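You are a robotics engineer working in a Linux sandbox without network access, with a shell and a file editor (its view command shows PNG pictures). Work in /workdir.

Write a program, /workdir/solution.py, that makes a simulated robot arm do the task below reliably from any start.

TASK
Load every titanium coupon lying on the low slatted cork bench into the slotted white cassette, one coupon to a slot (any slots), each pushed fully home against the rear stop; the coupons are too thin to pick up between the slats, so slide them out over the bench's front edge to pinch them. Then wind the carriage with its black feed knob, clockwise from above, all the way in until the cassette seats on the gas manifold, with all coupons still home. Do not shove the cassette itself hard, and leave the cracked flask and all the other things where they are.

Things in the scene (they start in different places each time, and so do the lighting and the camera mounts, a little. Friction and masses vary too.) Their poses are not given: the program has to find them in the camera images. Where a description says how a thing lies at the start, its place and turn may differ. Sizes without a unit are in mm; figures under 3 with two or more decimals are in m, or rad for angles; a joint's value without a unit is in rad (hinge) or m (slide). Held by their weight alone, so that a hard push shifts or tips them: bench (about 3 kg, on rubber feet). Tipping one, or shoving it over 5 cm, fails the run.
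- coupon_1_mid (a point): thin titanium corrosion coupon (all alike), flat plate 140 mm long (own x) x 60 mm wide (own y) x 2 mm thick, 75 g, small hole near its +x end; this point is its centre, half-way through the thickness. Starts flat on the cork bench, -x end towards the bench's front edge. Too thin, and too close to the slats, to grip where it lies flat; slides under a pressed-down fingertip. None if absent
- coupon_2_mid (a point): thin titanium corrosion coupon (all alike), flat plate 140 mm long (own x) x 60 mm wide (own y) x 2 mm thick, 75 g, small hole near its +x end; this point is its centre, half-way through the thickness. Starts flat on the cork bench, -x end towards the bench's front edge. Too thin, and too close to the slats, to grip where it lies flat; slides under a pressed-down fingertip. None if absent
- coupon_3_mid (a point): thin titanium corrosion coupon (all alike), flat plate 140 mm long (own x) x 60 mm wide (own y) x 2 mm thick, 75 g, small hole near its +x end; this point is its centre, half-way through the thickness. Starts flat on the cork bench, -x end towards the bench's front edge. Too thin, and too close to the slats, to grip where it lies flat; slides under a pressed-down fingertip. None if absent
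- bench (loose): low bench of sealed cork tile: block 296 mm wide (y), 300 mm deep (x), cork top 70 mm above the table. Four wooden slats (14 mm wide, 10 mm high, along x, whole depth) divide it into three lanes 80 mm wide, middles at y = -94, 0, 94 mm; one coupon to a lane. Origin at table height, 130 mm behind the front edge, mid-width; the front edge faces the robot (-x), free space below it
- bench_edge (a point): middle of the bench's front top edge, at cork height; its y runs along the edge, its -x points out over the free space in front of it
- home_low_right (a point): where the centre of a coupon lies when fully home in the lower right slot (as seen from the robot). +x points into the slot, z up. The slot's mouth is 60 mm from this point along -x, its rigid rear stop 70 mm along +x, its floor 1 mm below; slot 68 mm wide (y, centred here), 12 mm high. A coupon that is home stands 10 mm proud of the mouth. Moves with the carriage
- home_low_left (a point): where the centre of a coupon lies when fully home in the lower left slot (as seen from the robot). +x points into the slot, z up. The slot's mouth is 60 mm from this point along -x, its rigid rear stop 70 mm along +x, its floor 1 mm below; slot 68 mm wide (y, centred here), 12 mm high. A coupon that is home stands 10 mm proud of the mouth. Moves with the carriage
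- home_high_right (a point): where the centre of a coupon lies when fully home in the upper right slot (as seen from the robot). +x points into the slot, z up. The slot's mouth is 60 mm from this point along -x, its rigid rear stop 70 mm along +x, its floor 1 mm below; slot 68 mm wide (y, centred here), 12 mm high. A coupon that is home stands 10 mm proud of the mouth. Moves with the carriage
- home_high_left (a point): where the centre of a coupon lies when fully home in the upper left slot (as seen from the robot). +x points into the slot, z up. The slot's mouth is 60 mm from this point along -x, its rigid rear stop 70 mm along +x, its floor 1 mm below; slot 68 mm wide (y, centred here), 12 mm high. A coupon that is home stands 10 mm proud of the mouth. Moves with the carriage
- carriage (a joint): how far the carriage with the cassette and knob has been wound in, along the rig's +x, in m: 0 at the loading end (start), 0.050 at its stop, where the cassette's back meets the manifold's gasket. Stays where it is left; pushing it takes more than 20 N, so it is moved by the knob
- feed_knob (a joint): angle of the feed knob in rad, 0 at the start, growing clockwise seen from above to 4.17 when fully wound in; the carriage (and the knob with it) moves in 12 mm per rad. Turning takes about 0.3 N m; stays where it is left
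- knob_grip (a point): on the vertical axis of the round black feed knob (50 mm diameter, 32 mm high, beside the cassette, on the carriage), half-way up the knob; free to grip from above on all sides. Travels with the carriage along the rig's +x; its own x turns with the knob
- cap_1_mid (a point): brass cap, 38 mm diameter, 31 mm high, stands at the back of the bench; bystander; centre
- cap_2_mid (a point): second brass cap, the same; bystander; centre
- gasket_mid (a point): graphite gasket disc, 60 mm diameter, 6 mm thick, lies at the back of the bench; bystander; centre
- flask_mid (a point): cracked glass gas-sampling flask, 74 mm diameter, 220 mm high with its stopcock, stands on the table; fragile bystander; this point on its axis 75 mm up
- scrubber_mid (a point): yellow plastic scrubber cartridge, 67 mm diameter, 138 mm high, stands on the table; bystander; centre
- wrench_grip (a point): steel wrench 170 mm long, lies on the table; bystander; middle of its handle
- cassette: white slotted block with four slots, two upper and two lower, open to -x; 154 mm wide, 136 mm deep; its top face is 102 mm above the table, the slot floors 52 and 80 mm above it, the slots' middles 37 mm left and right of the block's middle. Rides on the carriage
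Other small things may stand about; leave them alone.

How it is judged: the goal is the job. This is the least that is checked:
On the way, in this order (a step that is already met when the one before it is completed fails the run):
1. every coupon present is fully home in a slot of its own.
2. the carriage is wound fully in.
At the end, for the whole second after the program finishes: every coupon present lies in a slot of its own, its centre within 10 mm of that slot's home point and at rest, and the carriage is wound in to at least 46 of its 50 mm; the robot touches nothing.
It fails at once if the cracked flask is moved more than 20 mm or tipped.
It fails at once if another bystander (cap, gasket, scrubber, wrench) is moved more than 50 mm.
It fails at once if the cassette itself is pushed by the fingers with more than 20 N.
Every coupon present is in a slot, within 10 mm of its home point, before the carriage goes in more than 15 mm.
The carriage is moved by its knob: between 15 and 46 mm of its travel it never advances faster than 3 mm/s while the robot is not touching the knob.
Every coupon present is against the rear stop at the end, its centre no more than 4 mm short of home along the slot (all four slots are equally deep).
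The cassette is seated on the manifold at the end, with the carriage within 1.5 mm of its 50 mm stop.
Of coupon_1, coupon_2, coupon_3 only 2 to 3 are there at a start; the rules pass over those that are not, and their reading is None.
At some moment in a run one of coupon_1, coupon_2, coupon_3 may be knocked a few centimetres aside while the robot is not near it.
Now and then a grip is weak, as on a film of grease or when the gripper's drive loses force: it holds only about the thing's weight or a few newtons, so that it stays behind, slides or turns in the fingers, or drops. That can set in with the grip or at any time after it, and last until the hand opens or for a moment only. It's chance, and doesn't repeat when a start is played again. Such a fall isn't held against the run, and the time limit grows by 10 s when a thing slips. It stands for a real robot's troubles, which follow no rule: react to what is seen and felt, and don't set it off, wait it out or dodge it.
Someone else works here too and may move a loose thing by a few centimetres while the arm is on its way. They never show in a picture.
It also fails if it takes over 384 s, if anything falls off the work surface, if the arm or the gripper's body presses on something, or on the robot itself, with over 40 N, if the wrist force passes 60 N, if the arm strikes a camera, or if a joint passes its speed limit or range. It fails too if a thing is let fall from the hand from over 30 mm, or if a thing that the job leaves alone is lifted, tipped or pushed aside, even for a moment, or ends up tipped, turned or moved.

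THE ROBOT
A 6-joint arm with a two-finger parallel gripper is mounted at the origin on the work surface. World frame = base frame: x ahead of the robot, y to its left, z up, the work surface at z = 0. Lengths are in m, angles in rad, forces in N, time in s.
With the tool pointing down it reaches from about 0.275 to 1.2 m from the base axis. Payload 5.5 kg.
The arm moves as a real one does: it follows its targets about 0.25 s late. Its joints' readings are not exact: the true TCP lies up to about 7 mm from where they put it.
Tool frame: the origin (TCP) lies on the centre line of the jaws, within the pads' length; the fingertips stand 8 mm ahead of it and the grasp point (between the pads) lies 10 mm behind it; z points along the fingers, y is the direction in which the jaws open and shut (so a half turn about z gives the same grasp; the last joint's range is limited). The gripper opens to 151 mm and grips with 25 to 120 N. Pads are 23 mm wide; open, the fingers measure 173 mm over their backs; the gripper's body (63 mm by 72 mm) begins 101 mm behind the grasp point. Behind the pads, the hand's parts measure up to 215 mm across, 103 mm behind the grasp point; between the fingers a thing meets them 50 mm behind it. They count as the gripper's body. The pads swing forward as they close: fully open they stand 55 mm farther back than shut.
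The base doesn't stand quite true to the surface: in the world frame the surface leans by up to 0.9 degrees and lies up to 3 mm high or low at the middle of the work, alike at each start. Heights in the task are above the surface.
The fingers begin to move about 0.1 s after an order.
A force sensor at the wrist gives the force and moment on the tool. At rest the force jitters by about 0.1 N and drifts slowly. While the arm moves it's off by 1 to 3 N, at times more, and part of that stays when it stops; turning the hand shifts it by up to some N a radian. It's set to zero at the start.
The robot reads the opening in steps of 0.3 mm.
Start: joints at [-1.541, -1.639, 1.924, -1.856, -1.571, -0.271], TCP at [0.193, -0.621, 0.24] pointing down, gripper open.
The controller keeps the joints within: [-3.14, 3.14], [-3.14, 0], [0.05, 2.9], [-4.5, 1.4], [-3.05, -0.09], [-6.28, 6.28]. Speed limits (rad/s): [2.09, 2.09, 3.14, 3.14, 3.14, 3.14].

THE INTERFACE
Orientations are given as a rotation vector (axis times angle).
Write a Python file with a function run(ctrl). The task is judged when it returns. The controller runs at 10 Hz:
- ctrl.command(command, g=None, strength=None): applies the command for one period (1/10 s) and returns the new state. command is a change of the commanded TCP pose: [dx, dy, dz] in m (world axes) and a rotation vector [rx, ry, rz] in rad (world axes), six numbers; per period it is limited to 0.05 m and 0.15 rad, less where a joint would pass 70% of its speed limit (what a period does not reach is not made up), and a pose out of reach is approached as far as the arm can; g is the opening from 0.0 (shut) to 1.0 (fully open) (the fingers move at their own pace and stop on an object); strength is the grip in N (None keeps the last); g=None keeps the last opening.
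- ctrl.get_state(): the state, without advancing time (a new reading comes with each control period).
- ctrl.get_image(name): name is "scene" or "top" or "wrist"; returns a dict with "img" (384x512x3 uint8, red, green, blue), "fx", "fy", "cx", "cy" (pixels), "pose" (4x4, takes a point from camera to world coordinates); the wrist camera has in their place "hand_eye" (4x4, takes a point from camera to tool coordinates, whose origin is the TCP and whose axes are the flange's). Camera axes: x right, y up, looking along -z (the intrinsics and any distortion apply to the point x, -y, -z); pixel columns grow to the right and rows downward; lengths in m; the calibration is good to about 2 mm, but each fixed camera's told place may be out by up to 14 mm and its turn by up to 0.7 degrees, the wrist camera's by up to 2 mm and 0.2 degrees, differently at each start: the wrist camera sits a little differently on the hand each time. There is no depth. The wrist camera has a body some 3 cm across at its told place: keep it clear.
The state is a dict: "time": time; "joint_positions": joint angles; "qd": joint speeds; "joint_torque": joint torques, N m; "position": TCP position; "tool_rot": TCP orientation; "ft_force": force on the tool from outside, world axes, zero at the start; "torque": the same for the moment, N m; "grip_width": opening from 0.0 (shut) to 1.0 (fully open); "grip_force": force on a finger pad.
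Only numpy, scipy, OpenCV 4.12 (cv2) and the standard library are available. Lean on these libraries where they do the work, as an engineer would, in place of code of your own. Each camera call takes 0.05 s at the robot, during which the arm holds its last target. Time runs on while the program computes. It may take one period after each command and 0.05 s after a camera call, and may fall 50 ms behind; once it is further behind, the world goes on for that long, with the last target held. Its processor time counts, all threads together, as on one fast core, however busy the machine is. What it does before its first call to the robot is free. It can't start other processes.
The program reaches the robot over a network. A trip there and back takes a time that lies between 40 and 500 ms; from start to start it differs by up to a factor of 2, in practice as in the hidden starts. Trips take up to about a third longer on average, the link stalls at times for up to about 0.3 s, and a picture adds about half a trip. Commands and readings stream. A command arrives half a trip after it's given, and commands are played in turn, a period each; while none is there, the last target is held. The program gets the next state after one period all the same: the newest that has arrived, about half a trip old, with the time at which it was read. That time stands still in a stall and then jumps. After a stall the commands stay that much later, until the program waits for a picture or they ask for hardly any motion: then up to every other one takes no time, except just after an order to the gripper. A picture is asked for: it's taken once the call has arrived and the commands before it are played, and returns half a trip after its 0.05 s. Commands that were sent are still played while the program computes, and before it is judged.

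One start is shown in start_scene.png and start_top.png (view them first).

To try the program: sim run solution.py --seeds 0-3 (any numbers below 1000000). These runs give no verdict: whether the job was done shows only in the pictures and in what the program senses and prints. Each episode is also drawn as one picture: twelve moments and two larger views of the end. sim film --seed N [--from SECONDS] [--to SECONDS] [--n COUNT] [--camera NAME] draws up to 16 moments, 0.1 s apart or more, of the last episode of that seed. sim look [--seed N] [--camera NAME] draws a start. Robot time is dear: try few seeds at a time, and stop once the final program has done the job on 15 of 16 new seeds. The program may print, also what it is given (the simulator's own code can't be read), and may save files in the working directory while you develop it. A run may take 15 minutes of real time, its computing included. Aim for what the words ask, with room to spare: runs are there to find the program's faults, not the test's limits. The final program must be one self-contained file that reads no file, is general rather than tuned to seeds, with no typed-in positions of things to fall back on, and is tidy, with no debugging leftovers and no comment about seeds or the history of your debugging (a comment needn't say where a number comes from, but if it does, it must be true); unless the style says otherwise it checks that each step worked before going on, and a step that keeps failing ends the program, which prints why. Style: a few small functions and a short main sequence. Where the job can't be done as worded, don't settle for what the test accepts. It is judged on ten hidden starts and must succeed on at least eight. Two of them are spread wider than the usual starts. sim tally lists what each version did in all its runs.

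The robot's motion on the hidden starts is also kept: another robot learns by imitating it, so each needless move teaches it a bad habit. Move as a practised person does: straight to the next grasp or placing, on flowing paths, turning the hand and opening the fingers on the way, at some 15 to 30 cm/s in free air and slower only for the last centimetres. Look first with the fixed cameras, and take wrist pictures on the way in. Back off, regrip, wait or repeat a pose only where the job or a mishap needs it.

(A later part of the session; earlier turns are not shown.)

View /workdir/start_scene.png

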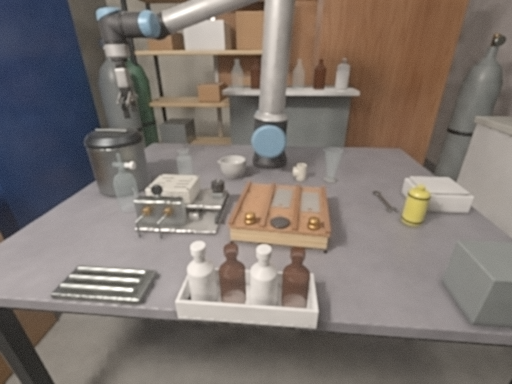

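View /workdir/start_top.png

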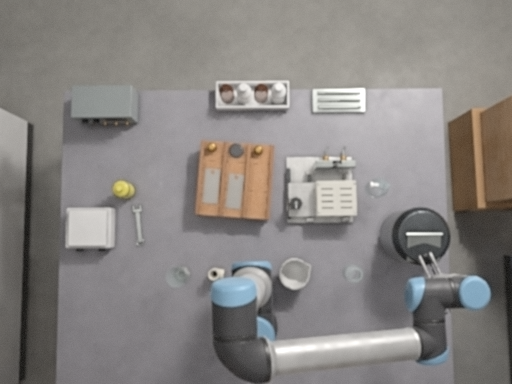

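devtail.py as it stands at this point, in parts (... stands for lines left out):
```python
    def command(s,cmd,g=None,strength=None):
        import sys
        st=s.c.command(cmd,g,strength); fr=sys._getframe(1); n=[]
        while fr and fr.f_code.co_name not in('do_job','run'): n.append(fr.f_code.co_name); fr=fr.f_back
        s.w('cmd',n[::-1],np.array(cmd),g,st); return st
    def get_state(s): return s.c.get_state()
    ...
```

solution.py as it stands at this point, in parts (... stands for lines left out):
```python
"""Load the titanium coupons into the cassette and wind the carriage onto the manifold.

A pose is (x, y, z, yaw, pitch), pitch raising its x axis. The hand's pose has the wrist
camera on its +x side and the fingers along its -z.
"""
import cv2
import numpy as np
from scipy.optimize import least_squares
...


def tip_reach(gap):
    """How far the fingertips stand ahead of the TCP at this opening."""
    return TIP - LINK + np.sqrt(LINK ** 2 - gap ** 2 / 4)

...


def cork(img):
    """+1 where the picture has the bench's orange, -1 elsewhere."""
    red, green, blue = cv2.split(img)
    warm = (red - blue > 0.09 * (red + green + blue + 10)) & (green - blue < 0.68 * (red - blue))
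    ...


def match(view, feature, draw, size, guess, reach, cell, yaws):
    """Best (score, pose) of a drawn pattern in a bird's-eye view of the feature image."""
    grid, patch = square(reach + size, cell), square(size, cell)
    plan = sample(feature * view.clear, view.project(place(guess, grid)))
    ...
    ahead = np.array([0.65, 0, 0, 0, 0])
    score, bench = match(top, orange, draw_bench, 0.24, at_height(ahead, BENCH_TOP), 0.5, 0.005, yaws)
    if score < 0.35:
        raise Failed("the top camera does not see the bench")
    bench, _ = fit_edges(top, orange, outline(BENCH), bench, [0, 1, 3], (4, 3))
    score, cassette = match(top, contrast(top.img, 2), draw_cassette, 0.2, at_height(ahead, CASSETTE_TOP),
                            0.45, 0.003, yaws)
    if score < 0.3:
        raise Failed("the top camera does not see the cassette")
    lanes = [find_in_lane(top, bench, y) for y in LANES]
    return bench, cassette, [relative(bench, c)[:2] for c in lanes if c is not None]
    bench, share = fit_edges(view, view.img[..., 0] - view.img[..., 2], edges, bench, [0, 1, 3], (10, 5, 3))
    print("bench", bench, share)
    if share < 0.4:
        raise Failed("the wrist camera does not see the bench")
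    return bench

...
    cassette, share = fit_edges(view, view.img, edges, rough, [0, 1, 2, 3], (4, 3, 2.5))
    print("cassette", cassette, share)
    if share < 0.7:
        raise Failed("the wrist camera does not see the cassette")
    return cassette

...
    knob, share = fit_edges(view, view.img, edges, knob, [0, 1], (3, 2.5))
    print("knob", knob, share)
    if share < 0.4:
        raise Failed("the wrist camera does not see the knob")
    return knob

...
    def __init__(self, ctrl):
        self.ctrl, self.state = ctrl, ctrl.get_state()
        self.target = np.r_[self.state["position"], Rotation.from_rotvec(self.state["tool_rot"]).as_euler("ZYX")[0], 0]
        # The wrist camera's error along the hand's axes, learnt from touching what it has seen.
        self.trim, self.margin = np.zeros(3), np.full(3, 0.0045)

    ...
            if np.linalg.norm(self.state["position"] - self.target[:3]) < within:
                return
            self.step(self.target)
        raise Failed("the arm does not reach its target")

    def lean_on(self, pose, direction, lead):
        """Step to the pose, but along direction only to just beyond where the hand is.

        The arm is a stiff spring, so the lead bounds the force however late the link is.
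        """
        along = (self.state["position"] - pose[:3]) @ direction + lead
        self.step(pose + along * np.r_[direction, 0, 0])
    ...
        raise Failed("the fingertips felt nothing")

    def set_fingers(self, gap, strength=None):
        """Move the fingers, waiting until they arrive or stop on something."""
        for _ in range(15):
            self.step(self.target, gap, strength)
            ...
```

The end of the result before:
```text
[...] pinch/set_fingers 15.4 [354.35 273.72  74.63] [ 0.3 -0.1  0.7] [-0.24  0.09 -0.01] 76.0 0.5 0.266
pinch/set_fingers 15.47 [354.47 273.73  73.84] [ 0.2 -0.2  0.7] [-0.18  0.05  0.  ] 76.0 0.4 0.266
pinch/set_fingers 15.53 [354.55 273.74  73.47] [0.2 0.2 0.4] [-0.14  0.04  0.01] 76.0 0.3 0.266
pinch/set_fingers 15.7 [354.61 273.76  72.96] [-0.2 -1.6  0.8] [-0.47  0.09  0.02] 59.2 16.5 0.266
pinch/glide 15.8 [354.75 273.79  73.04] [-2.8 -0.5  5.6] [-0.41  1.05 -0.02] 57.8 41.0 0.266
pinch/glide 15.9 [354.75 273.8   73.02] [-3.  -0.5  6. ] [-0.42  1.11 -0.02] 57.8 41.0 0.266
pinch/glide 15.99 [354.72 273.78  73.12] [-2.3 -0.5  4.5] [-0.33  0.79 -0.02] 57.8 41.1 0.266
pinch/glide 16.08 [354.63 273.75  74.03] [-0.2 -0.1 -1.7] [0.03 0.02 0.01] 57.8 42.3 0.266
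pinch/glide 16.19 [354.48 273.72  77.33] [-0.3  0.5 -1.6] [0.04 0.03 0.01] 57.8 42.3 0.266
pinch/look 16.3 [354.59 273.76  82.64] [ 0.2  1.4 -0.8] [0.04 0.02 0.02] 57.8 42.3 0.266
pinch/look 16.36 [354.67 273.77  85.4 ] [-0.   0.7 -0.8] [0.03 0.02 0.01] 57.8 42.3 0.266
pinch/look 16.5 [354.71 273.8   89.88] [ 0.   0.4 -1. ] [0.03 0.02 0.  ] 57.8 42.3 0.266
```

```bash
cd /workdir; cat > solution.py <<'E'
"""Load the titanium coupons into the cassette and wind the carriage onto the manifold.

Each coupon is drawn over the bench's edge under the shut fingertips, pinched across its
width, fed into a slot and pushed home. A pose is (x, y, z, yaw, pitch), pitch raising its
x axis. The hand's pose has the wrist camera on its +x side and the fingers along its -z.
"""
import copy

import cv2
import numpy as np
from scipy.optimize import least_squares
from scipy.spatial.transform import Rotation

cv2.setNumThreads(1)

# The things. Bench, cassette, knob and coupon have their poses at the middle of their top faces.
COUPON, THICKNESS = np.array([0.140, 0.060]), 0.002
BENCH, BENCH_TOP = np.array([0.300, 0.296]), 0.070
LANES, SLATS, SLAT_WIDTH, SLAT_HEIGHT = (-0.094, 0, 0.094), (-0.141, -0.047, 0.047, 0.141), 0.014, 0.010
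CASSETTE, CASSETTE_TOP = np.array([0.136, 0.154]), 0.102
SLOT_Y, LOW_FLOOR, HIGH_FLOOR, PROUD = 0.037, 0.052, 0.080, 0.010
VENT = np.array([0.005, 0.045])
VENTS = [(x, y) for x in (-0.0375, -0.0125, 0.0125, 0.0375) for y in (-SLOT_Y, SLOT_Y)]
KNOB_RADIUS, KNOB_DOT, KNOB_FROM_CASSETTE = 0.024, 0.0055, (-0.017, 0.162)
TRAVEL, FEED = 0.050, 0.012

# The hand and how it works.
FULL_GAP, LINK, TIP, PAD_FRONT = 0.151, 0.080, 0.008, 0.0106
PINCH_GAP, LOOSE_GAP, HELD_GAP, STRENGTH = 0.086, 0.070, 0.058, 40
PERIOD, FAST, TURN_RATE = 0.1, 0.26, 1.1
OVERHANG, PRESS_AT, GRIP_AT, PUSH_PITCH = 0.058, 0.008, -0.030, 0.15
CARRY_HEIGHT, BASE_CLEARANCE = 0.125, 0.33
DOWN = np.array([0, 0, -1.0])
TRIES = 4


class Failed(Exception):
    """The job cannot go on."""


# ---------------------------------------------------------------- geometry

def axes(pose):
    return Rotation.from_euler("ZY", [pose[3], -pose[4]]).as_matrix()


def place(pose, local):
    return np.asarray(local) @ axes(pose).T + pose[:3]


def relative(pose, world):
    return (np.asarray(world)[..., :3] - pose[:3]) @ axes(pose)


def shifted(pose, x=0.0, y=0.0, z=0.0, yaw=0.0, pitch=0.0):
    """The pose moved along its levelled axes, and turned."""
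    return pose + np.r_[place(pose * [0, 0, 0, 1, 0], [x, y, z]), yaw, pitch]


def at_height(pose, z):
    return np.r_[pose[:2], z, pose[3:]]


def inside(grid, size, centre=(0, 0)):
    return (np.abs(grid[..., :2] - centre) < np.asarray(size) / 2).all(-1)


def square(half, cell):
    a = np.arange(-round(half / cell), round(half / cell) + 1) * cell
    return np.stack(np.meshgrid(a, a, [0.0], indexing="ij"), -1)[:, :, 0]


def outline(size, centre=(0, 0), z=0.0, sides="fblr", step=0.004):
    """Rows of point and direction along a rectangle's front (-x), back, left and right sides."""
    rows = []
    for side in sides:
        out = np.array({"f": (-1, 0), "b": (1, 0), "l": (0, 1), "r": (0, -1)}[side])
        along = np.abs(out[::-1])
        length = along @ size - 0.004
        for t in np.linspace(-length / 2, length / 2, int(length / step) + 1):
            rows.append([*(centre + out * size / 2 + along * t), z, *along, 0])
    return np.array(rows)


def ring(radius, count):
    a = np.linspace(0, 2 * np.pi, count, endpoint=False)
    return np.c_[radius * np.cos(a), radius * np.sin(a), 0 * a, -np.sin(a), np.cos(a), 0 * a]


def tip_reach(gap):
    """How far the fingertips stand ahead of the TCP at this opening."""
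    return TIP - LINK + np.sqrt(LINK ** 2 - gap ** 2 / 4)


def mouth_of(cassette, slot):
    """Pose of the middle of a slot's floor at its mouth; a slot is (y, floor height)."""
    return shifted(cassette, -CASSETTE[0] / 2, slot[0], slot[1] - CASSETTE_TOP)


# ---------------------------------------------------------------- pictures

class View:
    """A picture with its camera's pose and a mask of the pixels to be used."""

    def __init__(self, shot, camera):
        self.img, self.camera = shot["img"].astype(np.float32), camera
        self.focal, self.centre = np.array([shot["fx"], -shot["fy"]]), np.array([shot["cx"], shot["cy"]])
        self.clear = np.ones(self.img.shape[:2], np.float32)

    def project(self, points):
        p = (points - self.camera[:3, 3]) @ self.camera[:3, :3]
        return self.centre + self.focal * p[..., :2] / -p[..., 2:]

    def masked(self, corners, keep=False):
        """This view without (or with only) the convex region spanned by the points."""
        region, view = np.zeros_like(self.clear), copy.copy(self)
        cv2.fillConvexPoly(region, cv2.convexHull(self.project(corners).round().astype(np.int32)), 1)
        view.clear = self.clear * (region if keep else 1 - region)
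        return view


def sample(img, uv):
    return cv2.remap(img, uv.astype(np.float32), None, cv2.INTER_LINEAR)


def cork(img):
    """+1 where the picture has the bench's orange, -1 elsewhere."""
    red, green, blue = cv2.split(img)
    warm = (red - blue > 0.09 * (red + green + blue + 10)) & (green - blue < 0.68 * (red - blue))
    return np.where(warm, 1, -1).astype(np.float32)


def detail(img, width):
    return cv2.GaussianBlur(img, (0, 0), 0.7) - cv2.GaussianBlur(img, (0, 0), width)


def contrast(img, width):
    """Towards +1 where the picture is lighter than its surroundings, -1 where darker."""
    return np.tanh(20 * detail(np.log(img.mean(-1) + 10), width))


def match(view, feature, draw, size, guess, reach, cell, degrees):
    """Best (score, pose) of a drawn pattern in a bird's-eye view of the feature image."""
    grid, patch = square(reach + size, cell), square(size, cell)
    plan = sample(feature * view.clear, view.project(place(guess, grid)))
    best, border = (-np.inf, guess), len(patch) // 2
    for yaw in np.radians(degrees):
        pattern = draw(relative(np.array([0, 0, 0, yaw, 0]), patch)).astype(np.float32)
        scores = cv2.matchTemplate(plan, pattern / np.abs(pattern).sum(), cv2.TM_CCORR)
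        _, score, _, (j, i) = cv2.minMaxLoc(scores)
        if score > best[0]:
            best = score, shifted(guess, *grid[i + border, j + border], yaw=yaw)
    return best


def fit_edges(view, img, model, pose, free, reaches):
    """Move the pose's free coordinates until the model lies on the edges within reach (pixels).

    Returns the pose and the share of the visible model points that lie on an edge.
    """
    soft = cv2.GaussianBlur(img, (0, 0), 0.8)
    basis = np.eye(5)[free]
    for reach in reaches:
        uv = view.project(place(pose, model[:, :3]))
        along = view.project(place(pose, model[:, :3] + 0.001 * model[:, 3:])) - uv
        along = (along / np.linalg.norm(along, axis=1, keepdims=True))[:, None]
        normal = along[..., ::-1] * [1, -1]
        probe = uv[:, None] + np.arange(-reach, reach + 0.1, 0.25)[:, None] * normal
        seen = (sample(view.clear, probe) > 0.99).all(1)
        if seen.sum() < 10:
            return pose, 0.0
        jump = sum(sample(soft, probe + k * along + normal) - sample(soft, probe + k * along - normal)
                   for k in (-2, 0, 2))
        edge = probe[np.arange(len(uv)), np.linalg.norm(np.atleast_3d(jump), axis=-1).argmax(1)]

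        def misfit(change):
            moved = view.project(place(pose + change @ basis, model[:, :3]))
            return ((moved - edge) * normal[:, 0]).sum(1)[seen]

        change = least_squares(lambda c: np.r_[misfit(c), 20 * c], np.zeros(len(free)), loss="cauchy",
                               f_scale=reach / 5, x_scale=0.01, max_nfev=12).x
        share = (np.abs(misfit(change)) < 1).mean()
        pose = pose + change @ basis
    return pose, share


# ---------------------------------------------------------------- finding the things

def draw_bench(grid):
    slats = np.any([inside(grid, (BENCH[0], SLAT_WIDTH), (0, y)) for y in SLATS], 0)
    return 1.5 * inside(grid, BENCH) + slats - 1.0 * inside(grid, BENCH + 0.030)


def draw_coupon_on_cork(grid):
    return inside(grid, COUPON + 0.016) - 2.0 * inside(grid, COUPON)


def draw_coupon_rim(grid):
    return 2.0 * inside(grid, COUPON) - inside(grid, COUPON + 0.012) - inside(grid, COUPON - 0.012)


def draw_cassette(grid):
    vents = np.any([inside(grid, VENT, v) for v in VENTS], 0)
    knob = np.linalg.norm(grid[..., :2] - KNOB_FROM_CASSETTE, axis=-1) < KNOB_RADIUS
    return detail(0.4 * inside(grid, CASSETTE) - vents - knob, 0.008 / np.linalg.norm(grid[1, 0] - grid[0, 0]))


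def draw_knob(grid):
    r = np.linalg.norm(grid, axis=-1)
    return 4.0 * (r < KNOB_DOT) - 2.0 * (r < KNOB_RADIUS) + (r < KNOB_RADIUS + 0.007)


def survey(top):
    """From the top camera: rough poses of bench and cassette, and each coupon's (x, lane) on the bench."""
    ahead, degrees, orange = np.array([0.65, 0, 0, 0, 0]), range(-60, 61, 4), cork(top.img)
    score, bench = match(top, orange, draw_bench, 0.24, at_height(ahead, BENCH_TOP), 0.5, 0.005, degrees)
    if score < 0.35:
        raise Failed("the top camera does not see the bench")
    bench, _ = fit_edges(top, orange, outline(BENCH), bench, [0, 1, 3], (4, 3))
    score, cassette = match(top, contrast(top.img, 2), draw_cassette, 0.2, at_height(ahead, CASSETTE_TOP),
                            0.45, 0.003, degrees)
    if score < 0.3:
        raise Failed("the top camera does not see the cassette")
    spots = {lane: spot_in_lane(top, bench, lane) for lane in LANES}
    coupons = [(relative(bench, spot)[0], lane) for lane, spot in spots.items() if spot is not None]
    if not coupons:
        raise Failed("the top camera sees no coupon on the bench")
    return bench, cassette, coupons


def choose_slots(top, cassette, side, count):
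    """The upper slots, and before them if need be the lower one with the emptier table in front."""
    def clutter(y):
        ground = place(mouth_of(cassette, (y, LOW_FLOOR)), square(0.065, 0.004) - [0.115, 0, 0])
        return np.abs(sample(detail(top.img.mean(-1), 2), top.project(ground))).mean()

    slots = [(min(SLOT_Y, -SLOT_Y, key=clutter), LOW_FLOOR), (side * SLOT_Y, HIGH_FLOOR), (-side * SLOT_Y, HIGH_FLOOR)]
    return slots[-count:]


def spot_in_lane(view, bench, lane):
    view = view.masked(place(bench, outline(np.array([0.25, 0.11]), (-0.025, lane))[:, :3]), keep=True)
    score, coupon = match(view, cork(view.img), draw_coupon_on_cork, 0.085, shifted(bench, -0.06, lane, THICKNESS),
                          0.09, 0.002, range(-9, 10, 3))
    print("spot", score)
    return coupon if score > 0.3 else None


def find_bench(view, guess):
    _, bench = match(view, cork(view.img), draw_bench, 0.19, guess, 0.06, 0.003, range(-12, 13, 3))
    edges = np.vstack([outline(BENCH, sides="f"), outline(BENCH, z=SLAT_HEIGHT, sides="lr", step=0.008)])
    bench, share = fit_edges(view, view.img[..., 0] - view.img[..., 2], edges, bench, [0, 1, 3], (10, 5, 3))
    print("bench", bench, share)
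    if share < 0.3:
        raise Failed("the wrist camera does not see the bench")
    return bench


def find_in_lane(view, bench, lane):
    """The coupon's pose, its height judged from its length, or None."""
    coupon = spot_in_lane(view, bench, lane)
    if coupon is None:
        return None
    coupon, _ = fit_edges(view, view.img[..., 0] - view.img[..., 2], outline(COUPON), coupon, [0, 1, 3], (8, 4))
    edges = np.vstack([outline(COUPON, sides="fb", step=0.001), outline(COUPON, sides="lr", step=0.006)])
    coupon, share = fit_edges(view, view.img, edges, coupon, [0, 1, 2, 3], (3, 2.5))
    print("coupon", coupon, relative(bench, coupon), share)
    return coupon if share > 0.5 else None


def find_on_table(view, guess, reach):
    """Pose of a coupon lying on the table, where it may look lighter or darker, or None."""
    for sign in 1, -1:
        _, coupon = match(view, sign * contrast(view.img, 4), draw_coupon_rim, 0.085, guess, reach, 0.003,
                          range(-90, 90, 4))
        coupon, share = fit_edges(view, view.img, outline(COUPON), coupon, [0, 1, 2, 3], (6, 4, 4))
        print("table", sign, _, coupon, share)
        if share > 0.6 and abs(coupon[2] - guess[2]) < 0.02:
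            return coupon
    return None


def find_cassette(view, guess):
    _, rough = match(view, contrast(view.img, 7), draw_cassette, 0.2, guess, 0.06, 0.002, range(-6, 7, 3))
    edges = np.vstack([outline(CASSETTE)] + [outline(VENT, v, step=0.008) for v in VENTS])
    cassette, share = fit_edges(view, view.img, edges, rough, [0, 1, 2, 3], (4, 3, 2.5))
    print("cassette", cassette, share)
    if share < 0.65:
        raise Failed("the wrist camera does not see the cassette")
    return cassette


def find_knob(view, cassette):
    _, knob = match(view, contrast(view.img, 12), draw_knob, 0.034, shifted(cassette, *KNOB_FROM_CASSETTE),
                    0.015, 0.001, [0])
    edges = np.vstack([ring(KNOB_RADIUS, 40), ring(KNOB_DOT, 24)])
    knob, share = fit_edges(view, view.img, edges, knob, [0, 1], (3, 2.5))
    print("knob", relative(cassette, knob), share)
    if share < 0.35:
        raise Failed("the wrist camera does not see the knob")
    return knob


def sticks_out(view, mouth):
    return False


# ---------------------------------------------------------------- the arm

def tool_rotation(pose):
    return Rotation.from_euler("ZYX", [pose[3], -pose[4], np.pi])


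class Arm:
    def __init__(self, ctrl):
        self.ctrl, self.state = ctrl, ctrl.get_state()
        yaw = Rotation.from_rotvec(self.state["tool_rot"]).as_euler("ZYX")[0]
        self.target = np.r_[self.state["position"], yaw, 0]
        self.exit = []             # legs that take the hand clear, flown as the start of the next glide
        self.trim = np.zeros(2)    # the wrist camera's error along the hand's x and y, learnt on the way
        self.trimmed = False

    @property
    def pose(self):
        return np.r_[self.state["position"], self.target[3:]]

    @property
    def gap(self):
        return self.state["grip_width"] * FULL_GAP

    def corrected(self, seen):
        """Where a thing just seen by the wrist camera really is."""
        return seen + shifted(self.target, *self.trim) - self.target

    def step(self, pose, gap=None, strength=None):
        turn = (tool_rotation(pose) * tool_rotation(self.target).inv()).as_rotvec()
        opening = None if gap is None else gap / FULL_GAP
        self.state = self.ctrl.command(np.r_[pose[:3] - self.target[:3], turn], opening, strength)
        self.target = pose.copy()

    def glide(self, *legs, until=lambda: False):
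        """Flow through legs of (pose, speed) or (pose, speed, gap); False if cut short by until()."""
        legs, self.exit = self.exit + list(legs), []
        poses, times = [self.target], [0.0]
        for pose, speed, *_ in legs:
            change = np.abs(pose - poses[-1])
            times.append(times[-1] + max(np.linalg.norm(change[:3]) / speed, change[3:].max() / TURN_RATE, 0.01))
            poses.append(pose)
        for t in np.arange(PERIOD, times[-1] + 3 * PERIOD, PERIOD):
            window = t - PERIOD * np.linspace(0, 2, 5)
            gaps = [leg[2] for leg, start in zip(legs, times) if len(leg) > 2 and start < t - PERIOD / 2]
            self.step(np.array([np.interp(window, times, c).mean() for c in np.transpose(poses)]),
                      gaps[-1] if gaps else None)
            if until():
                self.step(self.pose)
                return False
        return True

    def settle(self, within):
        for _ in range(25):
            if np.linalg.norm(self.state["position"] - self.target[:3]) < within:
                return
            self.step(self.target)
        raise Failed("the arm does not reach its target")

    def lean_on(self, pose, direction, lead):
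        """Step to the pose, but along direction only to just beyond where the hand is.

        The arm is a stiff spring, so the lead bounds the force however late the link is.
        """
        along = (self.state["position"] - pose[:3]) @ direction + lead
        self.step(pose + along * np.r_[direction, 0, 0])

    def feel(self, direction, reach):
        """Creep on from the target until the pads touch; how far on that was, or None."""
        start = self.target
        for _ in range(150):
            gone = (self.state["position"] - start[:3]) @ direction
            if self.state["grip_force"] > 1:
                return gone
            if gone > reach:
                break
            if gone < -0.0012:
                self.step(start)
            else:
                self.lean_on(start, direction, 0.0012)
        return None

    def set_fingers(self, gap, strength=STRENGTH):
        """Move the fingers, waiting until they arrive or stop on something."""
        for _ in range(15):
            self.step(self.target, gap, strength)
            if abs(self.gap - gap) < 0.006 or (gap == 0 and self.state["grip_force"] > 10):
                return

    def picture(self):
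        shot = self.ctrl.get_image("wrist")
        self.state = self.ctrl.get_state()
        tool = np.eye(4)
        tool[:3, :3], tool[:3, 3] = tool_rotation(self.target).as_matrix(), self.state["position"]
        view, half = View(shot, tool @ shot["hand_eye"]), self.gap / 2
        pad = [(0.0125, y, z) for y in (half, half + 0.012) for z in (-tip_reach(self.gap), 0.04)]
        links = [(0.018, half + 0.003, 0.035), (0.018, half + 0.033, 0.035), (0.018, 0, 0.14), (0.018, 0.048, 0.14)]
        for part in np.array(pad), np.array(links):
            for side in 1, -1:
                view = view.masked(place(self.pose, np.vstack([part * [1, side, 1], part * [-1, side, 1]])))
        return view

    def look(self):
        self.settle(0.006)
        return self.picture()

    def holding(self, expected, pitch_limit, upto=COUPON[0]):
        """The coupon's pose in the hand's frame, or None if it is gone or has swung away from expected."""
        view, edges = self.picture(), outline(COUPON)
        guess = np.r_[place(self.pose, expected[:3]), self.pose[3:] + expected[3:]]
        coupon, share = fit_edges(view, view.img, edges[edges[:, 0] < upto], guess, [0, 1, 2, 3, 4], (10, 6, 4))
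        held = np.r_[relative(self.pose, coupon), coupon[3:] - self.pose[3:]]
        firm = abs(self.gap - HELD_GAP) < 0.004 and self.state["grip_force"] > 0.6 * STRENGTH
        print("held", held, share, firm)
        return held if firm and share > 0.5 and abs(held[4] - expected[4]) < pitch_limit else None


# ---------------------------------------------------------------- taking a coupon

def slide_out(arm, bench, coupon, lane, margin):
    """Press on the coupon and draw it along its lane until it overhangs; returns its height."""
    press = arm.corrected(shifted(coupon, PRESS_AT, z=TIP))
    arm.glide((shifted(press, z=0.020), 0.2, 0), (shifted(press, z=margin), 0.06))
    if arm.feel(DOWN, margin + 0.007) is None:
        raise Failed("the fingertips do not feel the coupon")
    print("touch", arm.pose[2] - press[2])
    start = arm.target
    end = arm.corrected(shifted(bench, (COUPON[0] - BENCH[0]) / 2 - OVERHANG + PRESS_AT, lane))
    steps = int(np.linalg.norm((end - start)[:2]) / 0.07 / PERIOD) + 4
    for share in (1 - np.cos(np.linspace(0, np.pi, steps + 1)[1:])) / 2:
        arm.lean_on(start + share * (end - start), DOWN, 0.0008)
    for _ in range(15):
        if np.linalg.norm((arm.pose - end)[:2]) < 0.004:
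            break
        arm.lean_on(end, DOWN, 0.0008)
    arm.exit = [(shifted(arm.target, z=0.018), 0.1)]
    return arm.pose[2] - TIP


def pinch_and_lift(arm, depth):
    """Close on the coupon, whose top is depth above the TCP, and lift; None if that does not hold."""
    grip = arm.target
    arm.set_fingers(0)
    arm.glide((shifted(grip, z=0.024), 0.1))
    arm.settle(0.012)
    held = arm.holding(np.array([-GRIP_AT, 0, depth, 0, 0]), 0.06)
    if held is None:
        if arm.gap > HELD_GAP - 0.004:
            arm.glide((grip, 0.06))
            arm.settle(0.002)
        arm.set_fingers(LOOSE_GAP)
        arm.exit = [(shifted(arm.target, z=0.06), 0.15)]
    return held


def take_from_lane(arm, scene, x, lane):
    """Returns (whether the coupon was there, its pose in the hand or None)."""
    arm.glide((shifted(scene.bench, x - 0.040, lane, 0.13), FAST, 0))
    view = arm.look()
    scene.bench = find_bench(view, scene.bench)
    coupon = find_in_lane(view, scene.bench, lane)
    if coupon is None:
        return False, None
    if scene.bench_touched:
        coupon[2] = scene.bench[2] + THICKNESS
    top = slide_out(arm, scene.bench, coupon, lane, 0.0025 if scene.bench_touched else 0.0045)
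    scene.bench[2], scene.bench_touched = top - THICKNESS, True
    grip = arm.corrected(shifted(scene.bench, (COUPON[0] - BENCH[0]) / 2 - OVERHANG + GRIP_AT, lane, THICKNESS - 0.008))
    arm.glide((shifted(grip, -0.008, z=0.034), 0.15, PINCH_GAP), (shifted(grip, -0.003, z=0.01), 0.1), (grip, 0.1))
    arm.settle(0.004)
    held = pinch_and_lift(arm, 0.008)
    if held is not None:
        out = at_height(shifted(arm.target, -0.095), scene.table + CARRY_HEIGHT)
        out[0] = max(out[0], min(BASE_CLEARANCE, arm.target[0]))
        arm.exit = [(out, 0.2)]
    return True, held


def take_from_table(arm, scene, near):
    """Find a fallen coupon and pinch it with the fingertips just off the table; returns as above."""
    guess = np.r_[near[:2], scene.table + THICKNESS, scene.cassette[3], 0]
    arm.glide((at_height(arm.target, max(arm.target[2], scene.table + 0.13)), 0.15), (shifted(guess, 0.02, z=0.34), FAST, LOOSE_GAP))
    coupon = find_on_table(arm.look().masked(place(scene.bench, outline(BENCH)[:, :3])), guess, 0.25)
    if coupon is None:
        return False, None
    arm.glide((shifted(coupon, GRIP_AT - 0.01, z=0.14), FAST))
    coupon = find_on_table(arm.look(), at_height(coupon, guess[2]), 0.02)
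    if coupon is None:
        return False, None
    grip = at_height(arm.corrected(shifted(coupon, GRIP_AT)), scene.table + tip_reach(LOOSE_GAP))
    clear = arm.glide((shifted(grip, z=0.03), 0.12), (shifted(grip, z=0.007), 0.04), until=lambda: arm.state["grip_force"] > 1)
    if not clear or arm.feel(DOWN, 0.014) is None:
        raise Failed("the fingers cannot get down beside the fallen coupon")
    arm.step(shifted(arm.pose, z=tip_reach(HELD_GAP) - tip_reach(LOOSE_GAP) + 0.0001))
    arm.settle(0.0005)
    held = pinch_and_lift(arm, THICKNESS - tip_reach(HELD_GAP))
    if held is not None:
        arm.exit = [(at_height(arm.target, scene.table + CARRY_HEIGHT), 0.2)]
    return True, held


def lay_down(arm, scene):
    """Lay a coupon that has swung in the fingers flat on the table, crosswise in front of the rig."""
    spot = at_height(shifted(scene.cassette, -0.152, 0.04, yaw=np.pi / 2), scene.table)
    back = at_height(shifted(arm.target, -0.02), scene.table + CARRY_HEIGHT)
    arc = [(shifted(spot, x, z=z), 0.06) for x, z in ((0, 0.099), (-0.05, 0.087), (-0.08, 0.058), (-0.095, 0.008))]
    arm.step(arm.target, 0, 25)
    arm.glide((shifted(arm.target, -0.02), 0.08), (back, 0.1), (shifted(spot, z=CARRY_HEIGHT), 0.1), *arc)
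    arm.settle(0.002)
    arm.set_fingers(LOOSE_GAP)


# ---------------------------------------------------------------- loading the cassette

def hand_for(held, mouth, depth, height):
    """The hand's pose that puts the held coupon level, its far end depth into the slot and height above its floor."""
    turned = np.r_[0, 0, 0, mouth[3:] - held[3:]]
    centre = place(mouth, [depth - COUPON[0] / 2, 0, height + THICKNESS / 2])
    return np.r_[centre - place(turned, held[:3]), turned[3:]]


def carry(arm, scene, held, mouth):
    """Bring the coupon before the slot, round the front of bench and rig so that a slip lands on bare table."""
    start, end = arm.exit[-1][0], at_height(hand_for(held, mouth, -0.015, 0), scene.table + CARRY_HEIGHT)
    corners = [place(scene.bench, [-0.24, y, 0]) for y in (-0.17, 0.17)] + [place(scene.cassette, [-0.17, 0.2, 0])]
    via, bulge = [], 0.02
    for x, y, _ in corners:
        share = (y - start[1]) / (end[1] - start[1])
        pose = start + share * (end - start)
        if 0 < share < 1 and pose[0] - max(x, BASE_CLEARANCE) > bulge:
            bulge = pose[0] - max(x, BASE_CLEARANCE)
            via = [(pose - [bulge, 0, 0, 0, 0], FAST)]
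    if not arm.glide(*via, (end, FAST), until=lambda: arm.gap < HELD_GAP - 0.008):
        return None
    return arm.holding(held, 0.12)


def insert(arm, held, mouth):
    """Feed the coupon in as far as the fingers allow and let go; how far it then stands proud, or None."""
    def blocked():
        return (rest - arm.state["ft_force"]) @ axes(mouth)[:, 0] > 9

    rest, depth = arm.state["ft_force"], COUPON[0] / 2 + held[0] - 0.023
    entered = arm.glide((hand_for(held, mouth, -0.015, 0.006), 0.15), (hand_for(held, mouth, 0.012, 0.006), 0.03),
                        until=blocked)
    if not entered or arm.holding(held, 0.07, upto=0.045) is None:
        return None
    if not arm.glide((hand_for(held, mouth, depth, 0.004), 0.1), until=blocked):
        return None
    arm.settle(0.006)
    arm.set_fingers(LOOSE_GAP)
    return COUPON[0] - depth


def pushing_pose(arm, mouth, proud):
    return shifted(mouth, arm.trim[0] - proud - PAD_FRONT, arm.trim[1], 0.001, pitch=PUSH_PITCH)


def push_home(arm, mouth, proud):
    """Get behind the coupon's end and push it with the shut fingertips until the stop is felt."""
    for _ in range(TRIES):
        margin = 0.0022 if arm.trimmed else 0.0035
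        arm.glide((pushing_pose(arm, mouth, proud + 0.015), 0.2))
        arm.settle(0.012)
        free = arm.glide((pushing_pose(arm, mouth, proud + 0.003), 0.05, 0), (pushing_pose(arm, mouth, PROUD + 0.015), 0.09),
                         (pushing_pose(arm, mouth, PROUD + margin), 0.04), until=lambda: arm.state["grip_force"] > 3)
        gone = arm.feel(axes(mouth)[:, 0], margin + 0.006) if free else -np.inf
        print("push", gone, margin)
        if gone is None:
            raise Failed("the fingertips do not feel a coupon at the slot's mouth")
        if gone - margin > -0.004:
            arm.trim[0] += (gone - margin) * (0.5 if arm.trimmed else 1)
            arm.trimmed = True
            arm.exit = [(shifted(arm.target, -0.012), 0.1), (shifted(arm.target, -0.025, z=0.15 - HIGH_FLOOR), FAST)]
            return
        arm.set_fingers(LOOSE_GAP)
        proud += 0.025
    raise Failed("the coupon does not go home")


def load_coupon(arm, scene, x, lane, slot):
    mouth, fallen = mouth_of(scene.cassette, slot), None
    for _ in range(TRIES + 2):
        there, held = take_from_lane(arm, scene, x, lane) if fallen is None else take_from_table(arm, scene, fallen)
        if held is None:
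            if not there:
                fallen = shifted(scene.bench, -0.22, lane) if fallen is None else None
            x = -0.09
            continue
        arm.trim[1] = -held[1]
        held = carry(arm, scene, held, mouth)
        proud = None if held is None else insert(arm, held, mouth)
        if proud is not None:
            return push_home(arm, mouth, proud)
        print("the coupon slipped")
        if arm.gap > HELD_GAP - 0.008:
            lay_down(arm, scene)
        fallen = arm.pose
    raise Failed("a coupon could not be brought into its slot")


# ---------------------------------------------------------------- winding in

def turn_knob(arm, knob, angle):
    """Turn the knob, following the carriage and yielding to side load; True if its stop is felt."""
    grip = shifted(knob, z=-0.018)
    arm.glide((shifted(grip, z=0.045), FAST, LOOSE_GAP), (grip, 0.1))
    arm.settle(0.003)
    force, torque = arm.state["ft_force"], arm.state["torque"][2]
    arm.set_fingers(0)
    turned, rate, stopped = 0.0, 0.0, False
    while turned < angle + 0.3:
        load = arm.state["ft_force"] - force
        stopped = arm.state["torque"][2] - torque > 0.7
        slipping = turned > 0.2 and arm.state["grip_force"] < 0.6 * STRENGTH
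        if stopped or slipping or np.linalg.norm(load) > 30:
            break
        rate = min(rate + 0.2, 0.8, max(0.15, 2 * (angle - 0.05 - turned)))
        turned += rate * PERIOD
        grip[:3] += [5e-6, 5e-6, 2e-6] * load
        arm.step(shifted(grip, turned * FEED, yaw=-turned))
    print("turned", turned, angle, stopped)
    arm.step(arm.pose, LOOSE_GAP)
    arm.set_fingers(LOOSE_GAP)
    arm.exit = [(shifted(arm.target, z=0.06), 0.15)]
    return stopped


def wind_in(arm, scene, slots):
    """Wind the carriage to its stop, looking before and after that every coupon is home."""
    start, cassette, stopped = arm.corrected(scene.cassette), scene.cassette, False
    for _ in range(TRIES + 3):
        over = shifted(cassette, -0.12, 0.07, 0.085, pitch=PUSH_PITCH)
        if stopped:
            over = shifted(np.r_[place(cassette, [-CASSETTE[0] / 2, 0, 0.10]), arm.target[3], 0], -0.055)
        arm.glide((over, FAST, LOOSE_GAP))
        view = arm.look()
        cassette = find_cassette(view, cassette)
        left = TRAVEL - relative(start, arm.corrected(cassette))[0]
        loose = [slot for slot in slots[::-1] if sticks_out(view, mouth_of(cassette, slot))]
        print("left", left, loose)
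        if loose:
            cassette = shifted(start, TRAVEL - left - arm.trim[0], -arm.trim[1])
        elif stopped and left < 0.003:
            return
        elif stopped:
            stopped = False
        else:
            stopped = turn_knob(arm, arm.corrected(find_knob(view, cassette)), left / FEED)
            cassette = shifted(cassette, relative(cassette, arm.pose)[0] - KNOB_FROM_CASSETTE[0])
        for slot in loose:
            mouth = mouth_of(cassette, slot)
            arm.exit.append((at_height(pushing_pose(arm, mouth, 0.09), scene.table + 0.15), FAST))
            push_home(arm, mouth, 0.075)
    raise Failed("the carriage could not be wound in with every coupon home")


# ---------------------------------------------------------------- the job

class Scene:
    """What is known of where the things are, from the top camera and a first wrist picture of the cassette."""

    def __init__(self, arm):
        shot = arm.ctrl.get_image("top")
        top = View(shot, shot["pose"])
        self.bench, rough, coupons = survey(top)
        side = np.sign(relative(rough, self.bench)[1])
        self.coupons = sorted(coupons, key=lambda c: side * c[1])
        self.slots = choose_slots(top, rough, side, len(coupons))
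        above = shifted(rough, -0.055, z=0.15)
        rise = arm.target + 0.3 * (above - arm.target) * [0.7, 1, 0, 1, 0] + [0, 0, 0.07, 0, 0]
        arm.glide((rise, FAST, 0), (above, FAST))
        self.cassette = find_cassette(arm.look(), rough)
        self.bench[:3] += (self.cassette - rough)[:3]
        self.table, self.bench_touched = self.cassette[2] - CASSETTE_TOP, False


def run(ctrl):
    arm = Arm(ctrl)
    try:
        scene = Scene(arm)
        for (x, lane), slot in zip(scene.coupons, scene.slots):
            load_coupon(arm, scene, x, lane, slot)
        wind_in(arm, scene, scene.slots)
        print("done:", len(scene.slots), "coupons home, carriage wound in")
    except Failed as why:
        print("stopped:", why)
E
sed -i "s/not in('do_job','run')/not in('load_coupon','run')/" devtail.py
bash go.sh 0-1; python3 rd.py 0
```

View /workdir/m.png

```text
seed 0: ran (64.49 s, 0.72 s of it while the program computed)
  peaks (forces smoothed over 0.04 s; joint_speed as a share of its limit): {'wrist_N': 21.17, 'joint_speed': 0.38}
  printed:
    LOG d/log_2260156.pkl
    spot 0.8878135681152344
    spot 0.8829541206359863
    spot 0.09646717458963394
    cassette [ 0.5265  0.1466  0.1098 -0.1783  0.    ] 0.9765625
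    bench [ 0.5972 -0.1352  0.0778 -0.2082  0.    ] 0.6744186046511628
    spot 0.8958855867385864
    coupon [ 0.5349 -0.121   0.0775 -0.1593  0.    ] [-0.064   0.001  -0.0003] 1.0
    touch -0.0001068478124336969
    held [ 0.0313 -0.0004  0.0085 -0.0024  0.013 ] 0.9846153846153847 True
    held [ 0.0317 -0.0003  0.008  -0.0017 -0.0073] 0.9076923076923077 True
    held [ 0.0309 -0.0004  0.0074 -0.0016  0.0135] 0.925 True
    push 0.003955853490598097 0.0035
    bench [ 0.5964 -0.1363  0.0759 -0.2102  0.    ] 0.8333333333333334
    spot 0.9002635478973389
    coupon [ 0.5444 -0.2231  0.0785 -0.2779  0.    ] [-0.0327 -0.0958  0.0025] 1.0
    touch -0.001053769437795976
    held [ 0.0311 -0.0005  0.0093 -0.0063  0.0203] 1.0 True
    held [ 0.0315 -0.0005  0.0087 -0.007  -0.0005] 0.8307692307692308 True
    held [ 0.03   -0.0006  0.0078 -0.0059  0.0268] 0.8717948717948718 True
    push 0.002406663589076074 0.0022
    cassette [ 0.5262  0.1465  0.1089 -0.1803  0.    ] 0.9166666666666666
    left 0.05029617170163891 []
    knob [-0.0176  0.1604  0.    ] 0.625
    turned 4.249761852832944 4.191347641803242 True
    cassette [ 0.5781  0.1338  0.1089 -0.1798  0.    ] 0.9592760180995475
    left -0.001757640520929464 []
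    done: 2 coupons home, carriage wound in
seed 1: ran (80.03 s, 0.9 s of it while the program computed)
  peaks (forces smoothed over 0.04 s; joint_speed as a share of its limit): {'wrist_N': 46.2, 'joint_speed': 0.49}
  printed:
    LOG d/log_2260153.pkl
    spot 0.09651900082826614
    spot 0.8761488199234009
    spot 0.8859831094741821
    cassette [ 0.5543 -0.1556  0.1074  0.3725  0.    ] 0.97265625
    bench [0.5217 0.2704 0.0754 0.0024 0.    ] 0.5714285714285714
    spot 0.8950443267822266
    coupon [ 0.5055  0.2693  0.0789 -0.0552  0.    ] [-0.0162 -0.0011  0.0035] 0.9916666666666667
    touch 0.0009513868411684667
    held [ 0.0324  0.0009  0.0073 -0.018   0.0063] 0.9848484848484849 True
    held [ 0.0336  0.0008  0.0079 -0.0144 -0.0249] 0.8208955223880597 True
    held [ 0.0324  0.0009  0.0072 -0.0181 -0.0031] 1.0 True
    push 0.0026539730763320206 0.0035
    bench [ 0.5235  0.2712  0.079  -0.0058  0.    ] 0.8918918918918919
    spot 0.8884656429290771
    coupon [ 0.4598  0.3677  0.0809 -0.0266  0.    ] [-0.0642  0.0961  0.002 ] 0.9416666666666667
    touch 0.00012194330384175667
    held [ 0.033   0.0013  0.0076 -0.0089  0.0159] 1.0 True
    held [ 0.033   0.0013  0.0077 -0.0077  0.0009] 0.9701492537313433 True
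    held [ 0.0315  0.0013  0.0071 -0.0087  0.0383] 0.95 True
    push 0.0016981126444591509 0.0022
    cassette [ 0.5532 -0.1566  0.1067  0.3669  0.    ] 0.9404761904761905
    left 0.051419905388590176 []
    knob [-0.0177  0.1602  0.    ] 0.59375
    turned 1.720000000000001 4.2849921157158475 False
    cassette [ 0.5715 -0.1492  0.1067  0.3764  0.    ] 0.9457831325301205
    left 0.03161211967348801 []
    knob [-0.0176  0.1601  0.    ] 0.546875
    turned 1.4000000000000008 2.6343433061240007 False
    cassette [ 0.5859 -0.1437  0.1067  0.377   0.    ] 0.9879518072289156
    left 0.01623077022186415 []
    knob [-0.0176  0.16    0.    ] 0.546875
    turned 1.1772055529636423 1.3525641851553458 False
    cassette [ 0.5983 -0.1389  0.1068  0.3767  0.    ] 0.9759036144578314
    left 0.0029440927995534327 []
    knob [-0.0176  0.1601  0.    ] 0.578125
    turned 0.258521365738029 0.2453410666294527 True
    cassette [ 0.6007 -0.1387  0.1068  0.3687  0.    ] 0.935251798561151
    left 0.0009380283664640471 []
    done: 2 coupons home, carriage wound in
seed 0 drawn, picture: /workdir/pics/film_11_0.png
seed 1 drawn, picture: /workdir/pics/film_11_1.png
2 run
   0.2 IMG                                      n=  1 F=  0.0 gf=0.0..0.0 w=150.9 q3=1.92
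   0.6 __init__/glide                           n= 35 F=  2.8 gf=0.0..0.0 w=0.0 q3=2.20
   4.1 __init__/look                            n=  5 F=  1.6 gf=0.0..0.0 w=-0.0 q3=2.15
   4.9 IMG                                      n=  1 F=  1.0 gf=0.0..0.0 w=0.0 q3=2.12
   5.0 take_from_lane/glide                     n= 13 F=  2.2 gf=0.0..0.0 w=0.0 q3=2.18
   6.4 take_from_lane/look                      n=  5 F=  2.7 gf=0.0..0.0 w=0.0 q3=2.18
   7.1 IMG                                      n=  1 F=  1.1 gf=0.0..0.0 w=0.0 q3=2.18
   7.3 take_from_lane/slide_out/glide           n= 11 F=  2.3 gf=0.0..0.0 w=0.0 q3=2.24
   8.4 take_from_lane/slide_out/feel            n= 30 F=  2.5 gf=0.0..1.0 w=0.0 q3=2.26
  11.4 take_from_lane/slide_out                 n= 18 F= 14.8 gf=2.6..6.7 w=0.0 q3=2.37
  13.2 take_from_lane/glide                     n= 11 F=  9.0 gf=0.0..4.1 w=86.0 q3=2.42
  14.3 take_from_lane                           n=  4 F=  1.3 gf=0.0..0.0 w=86.0 q3=2.45
  14.7 take_from_lane/pinch_and_lift/set_fingers n=  6 F=  5.1 gf=0.0..41.4 w=57.8 q3=2.45
  15.3 take_from_lane/pinch_and_lift/glide      n=  5 F=  5.3 gf=41.4..42.4 w=57.8 q3=2.45
  15.8 take_from_lane/pinch_and_lift            n=  2 F=  1.4 gf=42.4..42.4 w=57.8 q3=2.44
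  16.2 IMG                                      n=  1 F=  1.1 gf=42.4..42.4 w=57.8 q3=2.42
  16.4 carry/glide                              n= 16 F=  4.1 gf=42.4..42.4 w=57.8 q3=2.48
  18.2 IMG                                      n=  1 F=  2.0 gf=42.4..42.4 w=57.8 q3=2.46
  18.3 insert/glide                             n= 15 F=  2.2 gf=42.4..42.4 w=57.8 q3=2.52
  20.0 IMG                                      n=  1 F=  1.2 gf=42.4..42.4 w=57.8 q3=2.51
  20.1 insert/glide                             n=  9 F=  2.1 gf=42.4..42.4 w=57.8 q3=2.50
  21.0 insert                                   n=  3 F=  1.5 gf=42.4..42.4 w=57.8 q3=2.46
  21.3 insert/set_fingers                       n=  4 F=  1.5 gf=0.0..42.4 w=69.6 q3=2.43
  21.7 push_home/glide                          n=  6 F=  1.4 gf=0.0..0.0 w=70.1 q3=2.46
  22.1 push_home                                n=  3 F=  2.6 gf=0.0..0.0 w=70.1 q3=2.56
  22.6 push_home/glide                          n= 12 F=  2.1 gf=0.0..0.1 w=0.0 q3=2.58
  23.8 push_home/feel                           n= 28 F=  3.6 gf=0.1..1.2 w=0.0 q3=2.53
  26.6 take_from_lane/glide                     n= 20 F=  7.5 gf=0.0..2.7 w=-0.0 q3=2.51
  28.4 take_from_lane/look                      n=  6 F=  3.0 gf=0.0..0.0 w=0.0 q3=2.28
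  29.5 IMG                                      n=  1 F=  0.8 gf=0.0..0.0 w=0.0 q3=2.13
  29.6 take_from_lane/slide_out/glide           n= 11 F=  2.8 gf=0.0..0.0 w=-0.0 q3=2.17
  30.8 take_from_lane/slide_out/feel            n= 27 F=  2.9 gf=0.0..1.1 w=0.0 q3=2.20
  33.5 take_from_lane/slide_out                 n= 23 F= 15.3 gf=2.8..6.7 w=0.0 q3=2.36
  35.7 take_from_lane/glide                     n= 11 F=  9.1 gf=0.0..4.3 w=86.0 q3=2.40
  36.9 take_from_lane                           n=  4 F=  1.3 gf=0.0..0.0 w=86.0 q3=2.43
  37.3 take_from_lane/pinch_and_lift/set_fingers n=  6 F=  5.8 gf=0.0..41.3 w=57.8 q3=2.43
  37.9 take_from_lane/pinch_and_lift/glide      n=  5 F=  6.0 gf=41.3..42.4 w=57.8 q3=2.43
  38.4 take_from_lane/pinch_and_lift            n=  2 F=  1.3 gf=42.4..42.4 w=57.8 q3=2.42
  38.8 IMG                                      n=  1 F=  1.3 gf=42.4..42.4 w=57.8 q3=2.41
  38.8 carry/glide                              n= 22 F=  4.4 gf=42.4..42.4 w=57.8 q3=2.48
  41.4 IMG                                      n=  1 F=  2.3 gf=42.4..42.4 w=57.8 q3=2.40
  41.5 insert/glide                             n= 15 F=  2.2 gf=42.4..42.4 w=57.8 q3=2.46
  43.2 IMG                                      n=  1 F=  1.0 gf=42.4..42.4 w=57.8 q3=2.45
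  43.3 insert/glide                             n=  9 F=  1.5 gf=42.4..42.4 w=57.8 q3=2.45
  44.2 insert                                   n=  4 F=  2.2 gf=42.4..42.4 w=57.8 q3=2.40
  44.6 insert/set_fingers                       n=  4 F=  1.4 gf=0.0..42.4 w=69.8 q3=2.38
  45.0 push_home/glide                          n=  6 F=  1.7 gf=0.0..0.0 w=70.1 q3=2.42
  45.6 push_home                                n=  4 F=  2.4 gf=0.0..0.0 w=70.1 q3=2.51
  46.0 push_home/glide                          n= 12 F=  2.2 gf=0.0..0.1 w=0.0 q3=2.52
  47.2 push_home/feel                           n= 22 F=  4.8 gf=0.1..1.6 w=0.0 q3=2.47
  49.4 wind_in/glide                            n=  8 F=  8.4 gf=0.0..3.3 w=8.9 q3=2.46
  50.2 wind_in/look                             n=  5 F=  1.9 gf=0.0..0.0 w=70.1 q3=2.40
  51.0 IMG                                      n=  1 F=  0.9 gf=0.0..0.0 w=70.1 q3=2.31
  51.2 wind_in/turn_knob/glide                  n= 13 F=  2.6 gf=0.0..0.0 w=70.1 q3=2.31
  52.5 wind_in/turn_knob                        n=  5 F=  1.1 gf=0.0..0.0 w=70.1 q3=2.15
  53.0 wind_in/turn_knob/set_fingers            n=  5 F= 20.5 gf=0.0..38.8 w=48.6 q3=2.15
  53.5 wind_in/turn_knob                        n= 69 F= 22.1 gf=38.9..45.2 w=48.3 q3=2.15
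  60.4 wind_in/turn_knob/set_fingers            n=  4 F= 19.2 gf=0.0..45.3 w=69.8 q3=2.08
  60.8 wind_in/glide                            n= 15 F=  2.3 gf=0.0..0.0 w=70.1 q3=2.11
  62.3 wind_in/look                             n=  5 F=  2.3 gf=0.0..0.0 w=70.1 q3=2.14
  63.0 IMG                                      n=  1 F=  0.9 gf=0.0..0.0 w=70.1 q3=2.14
```

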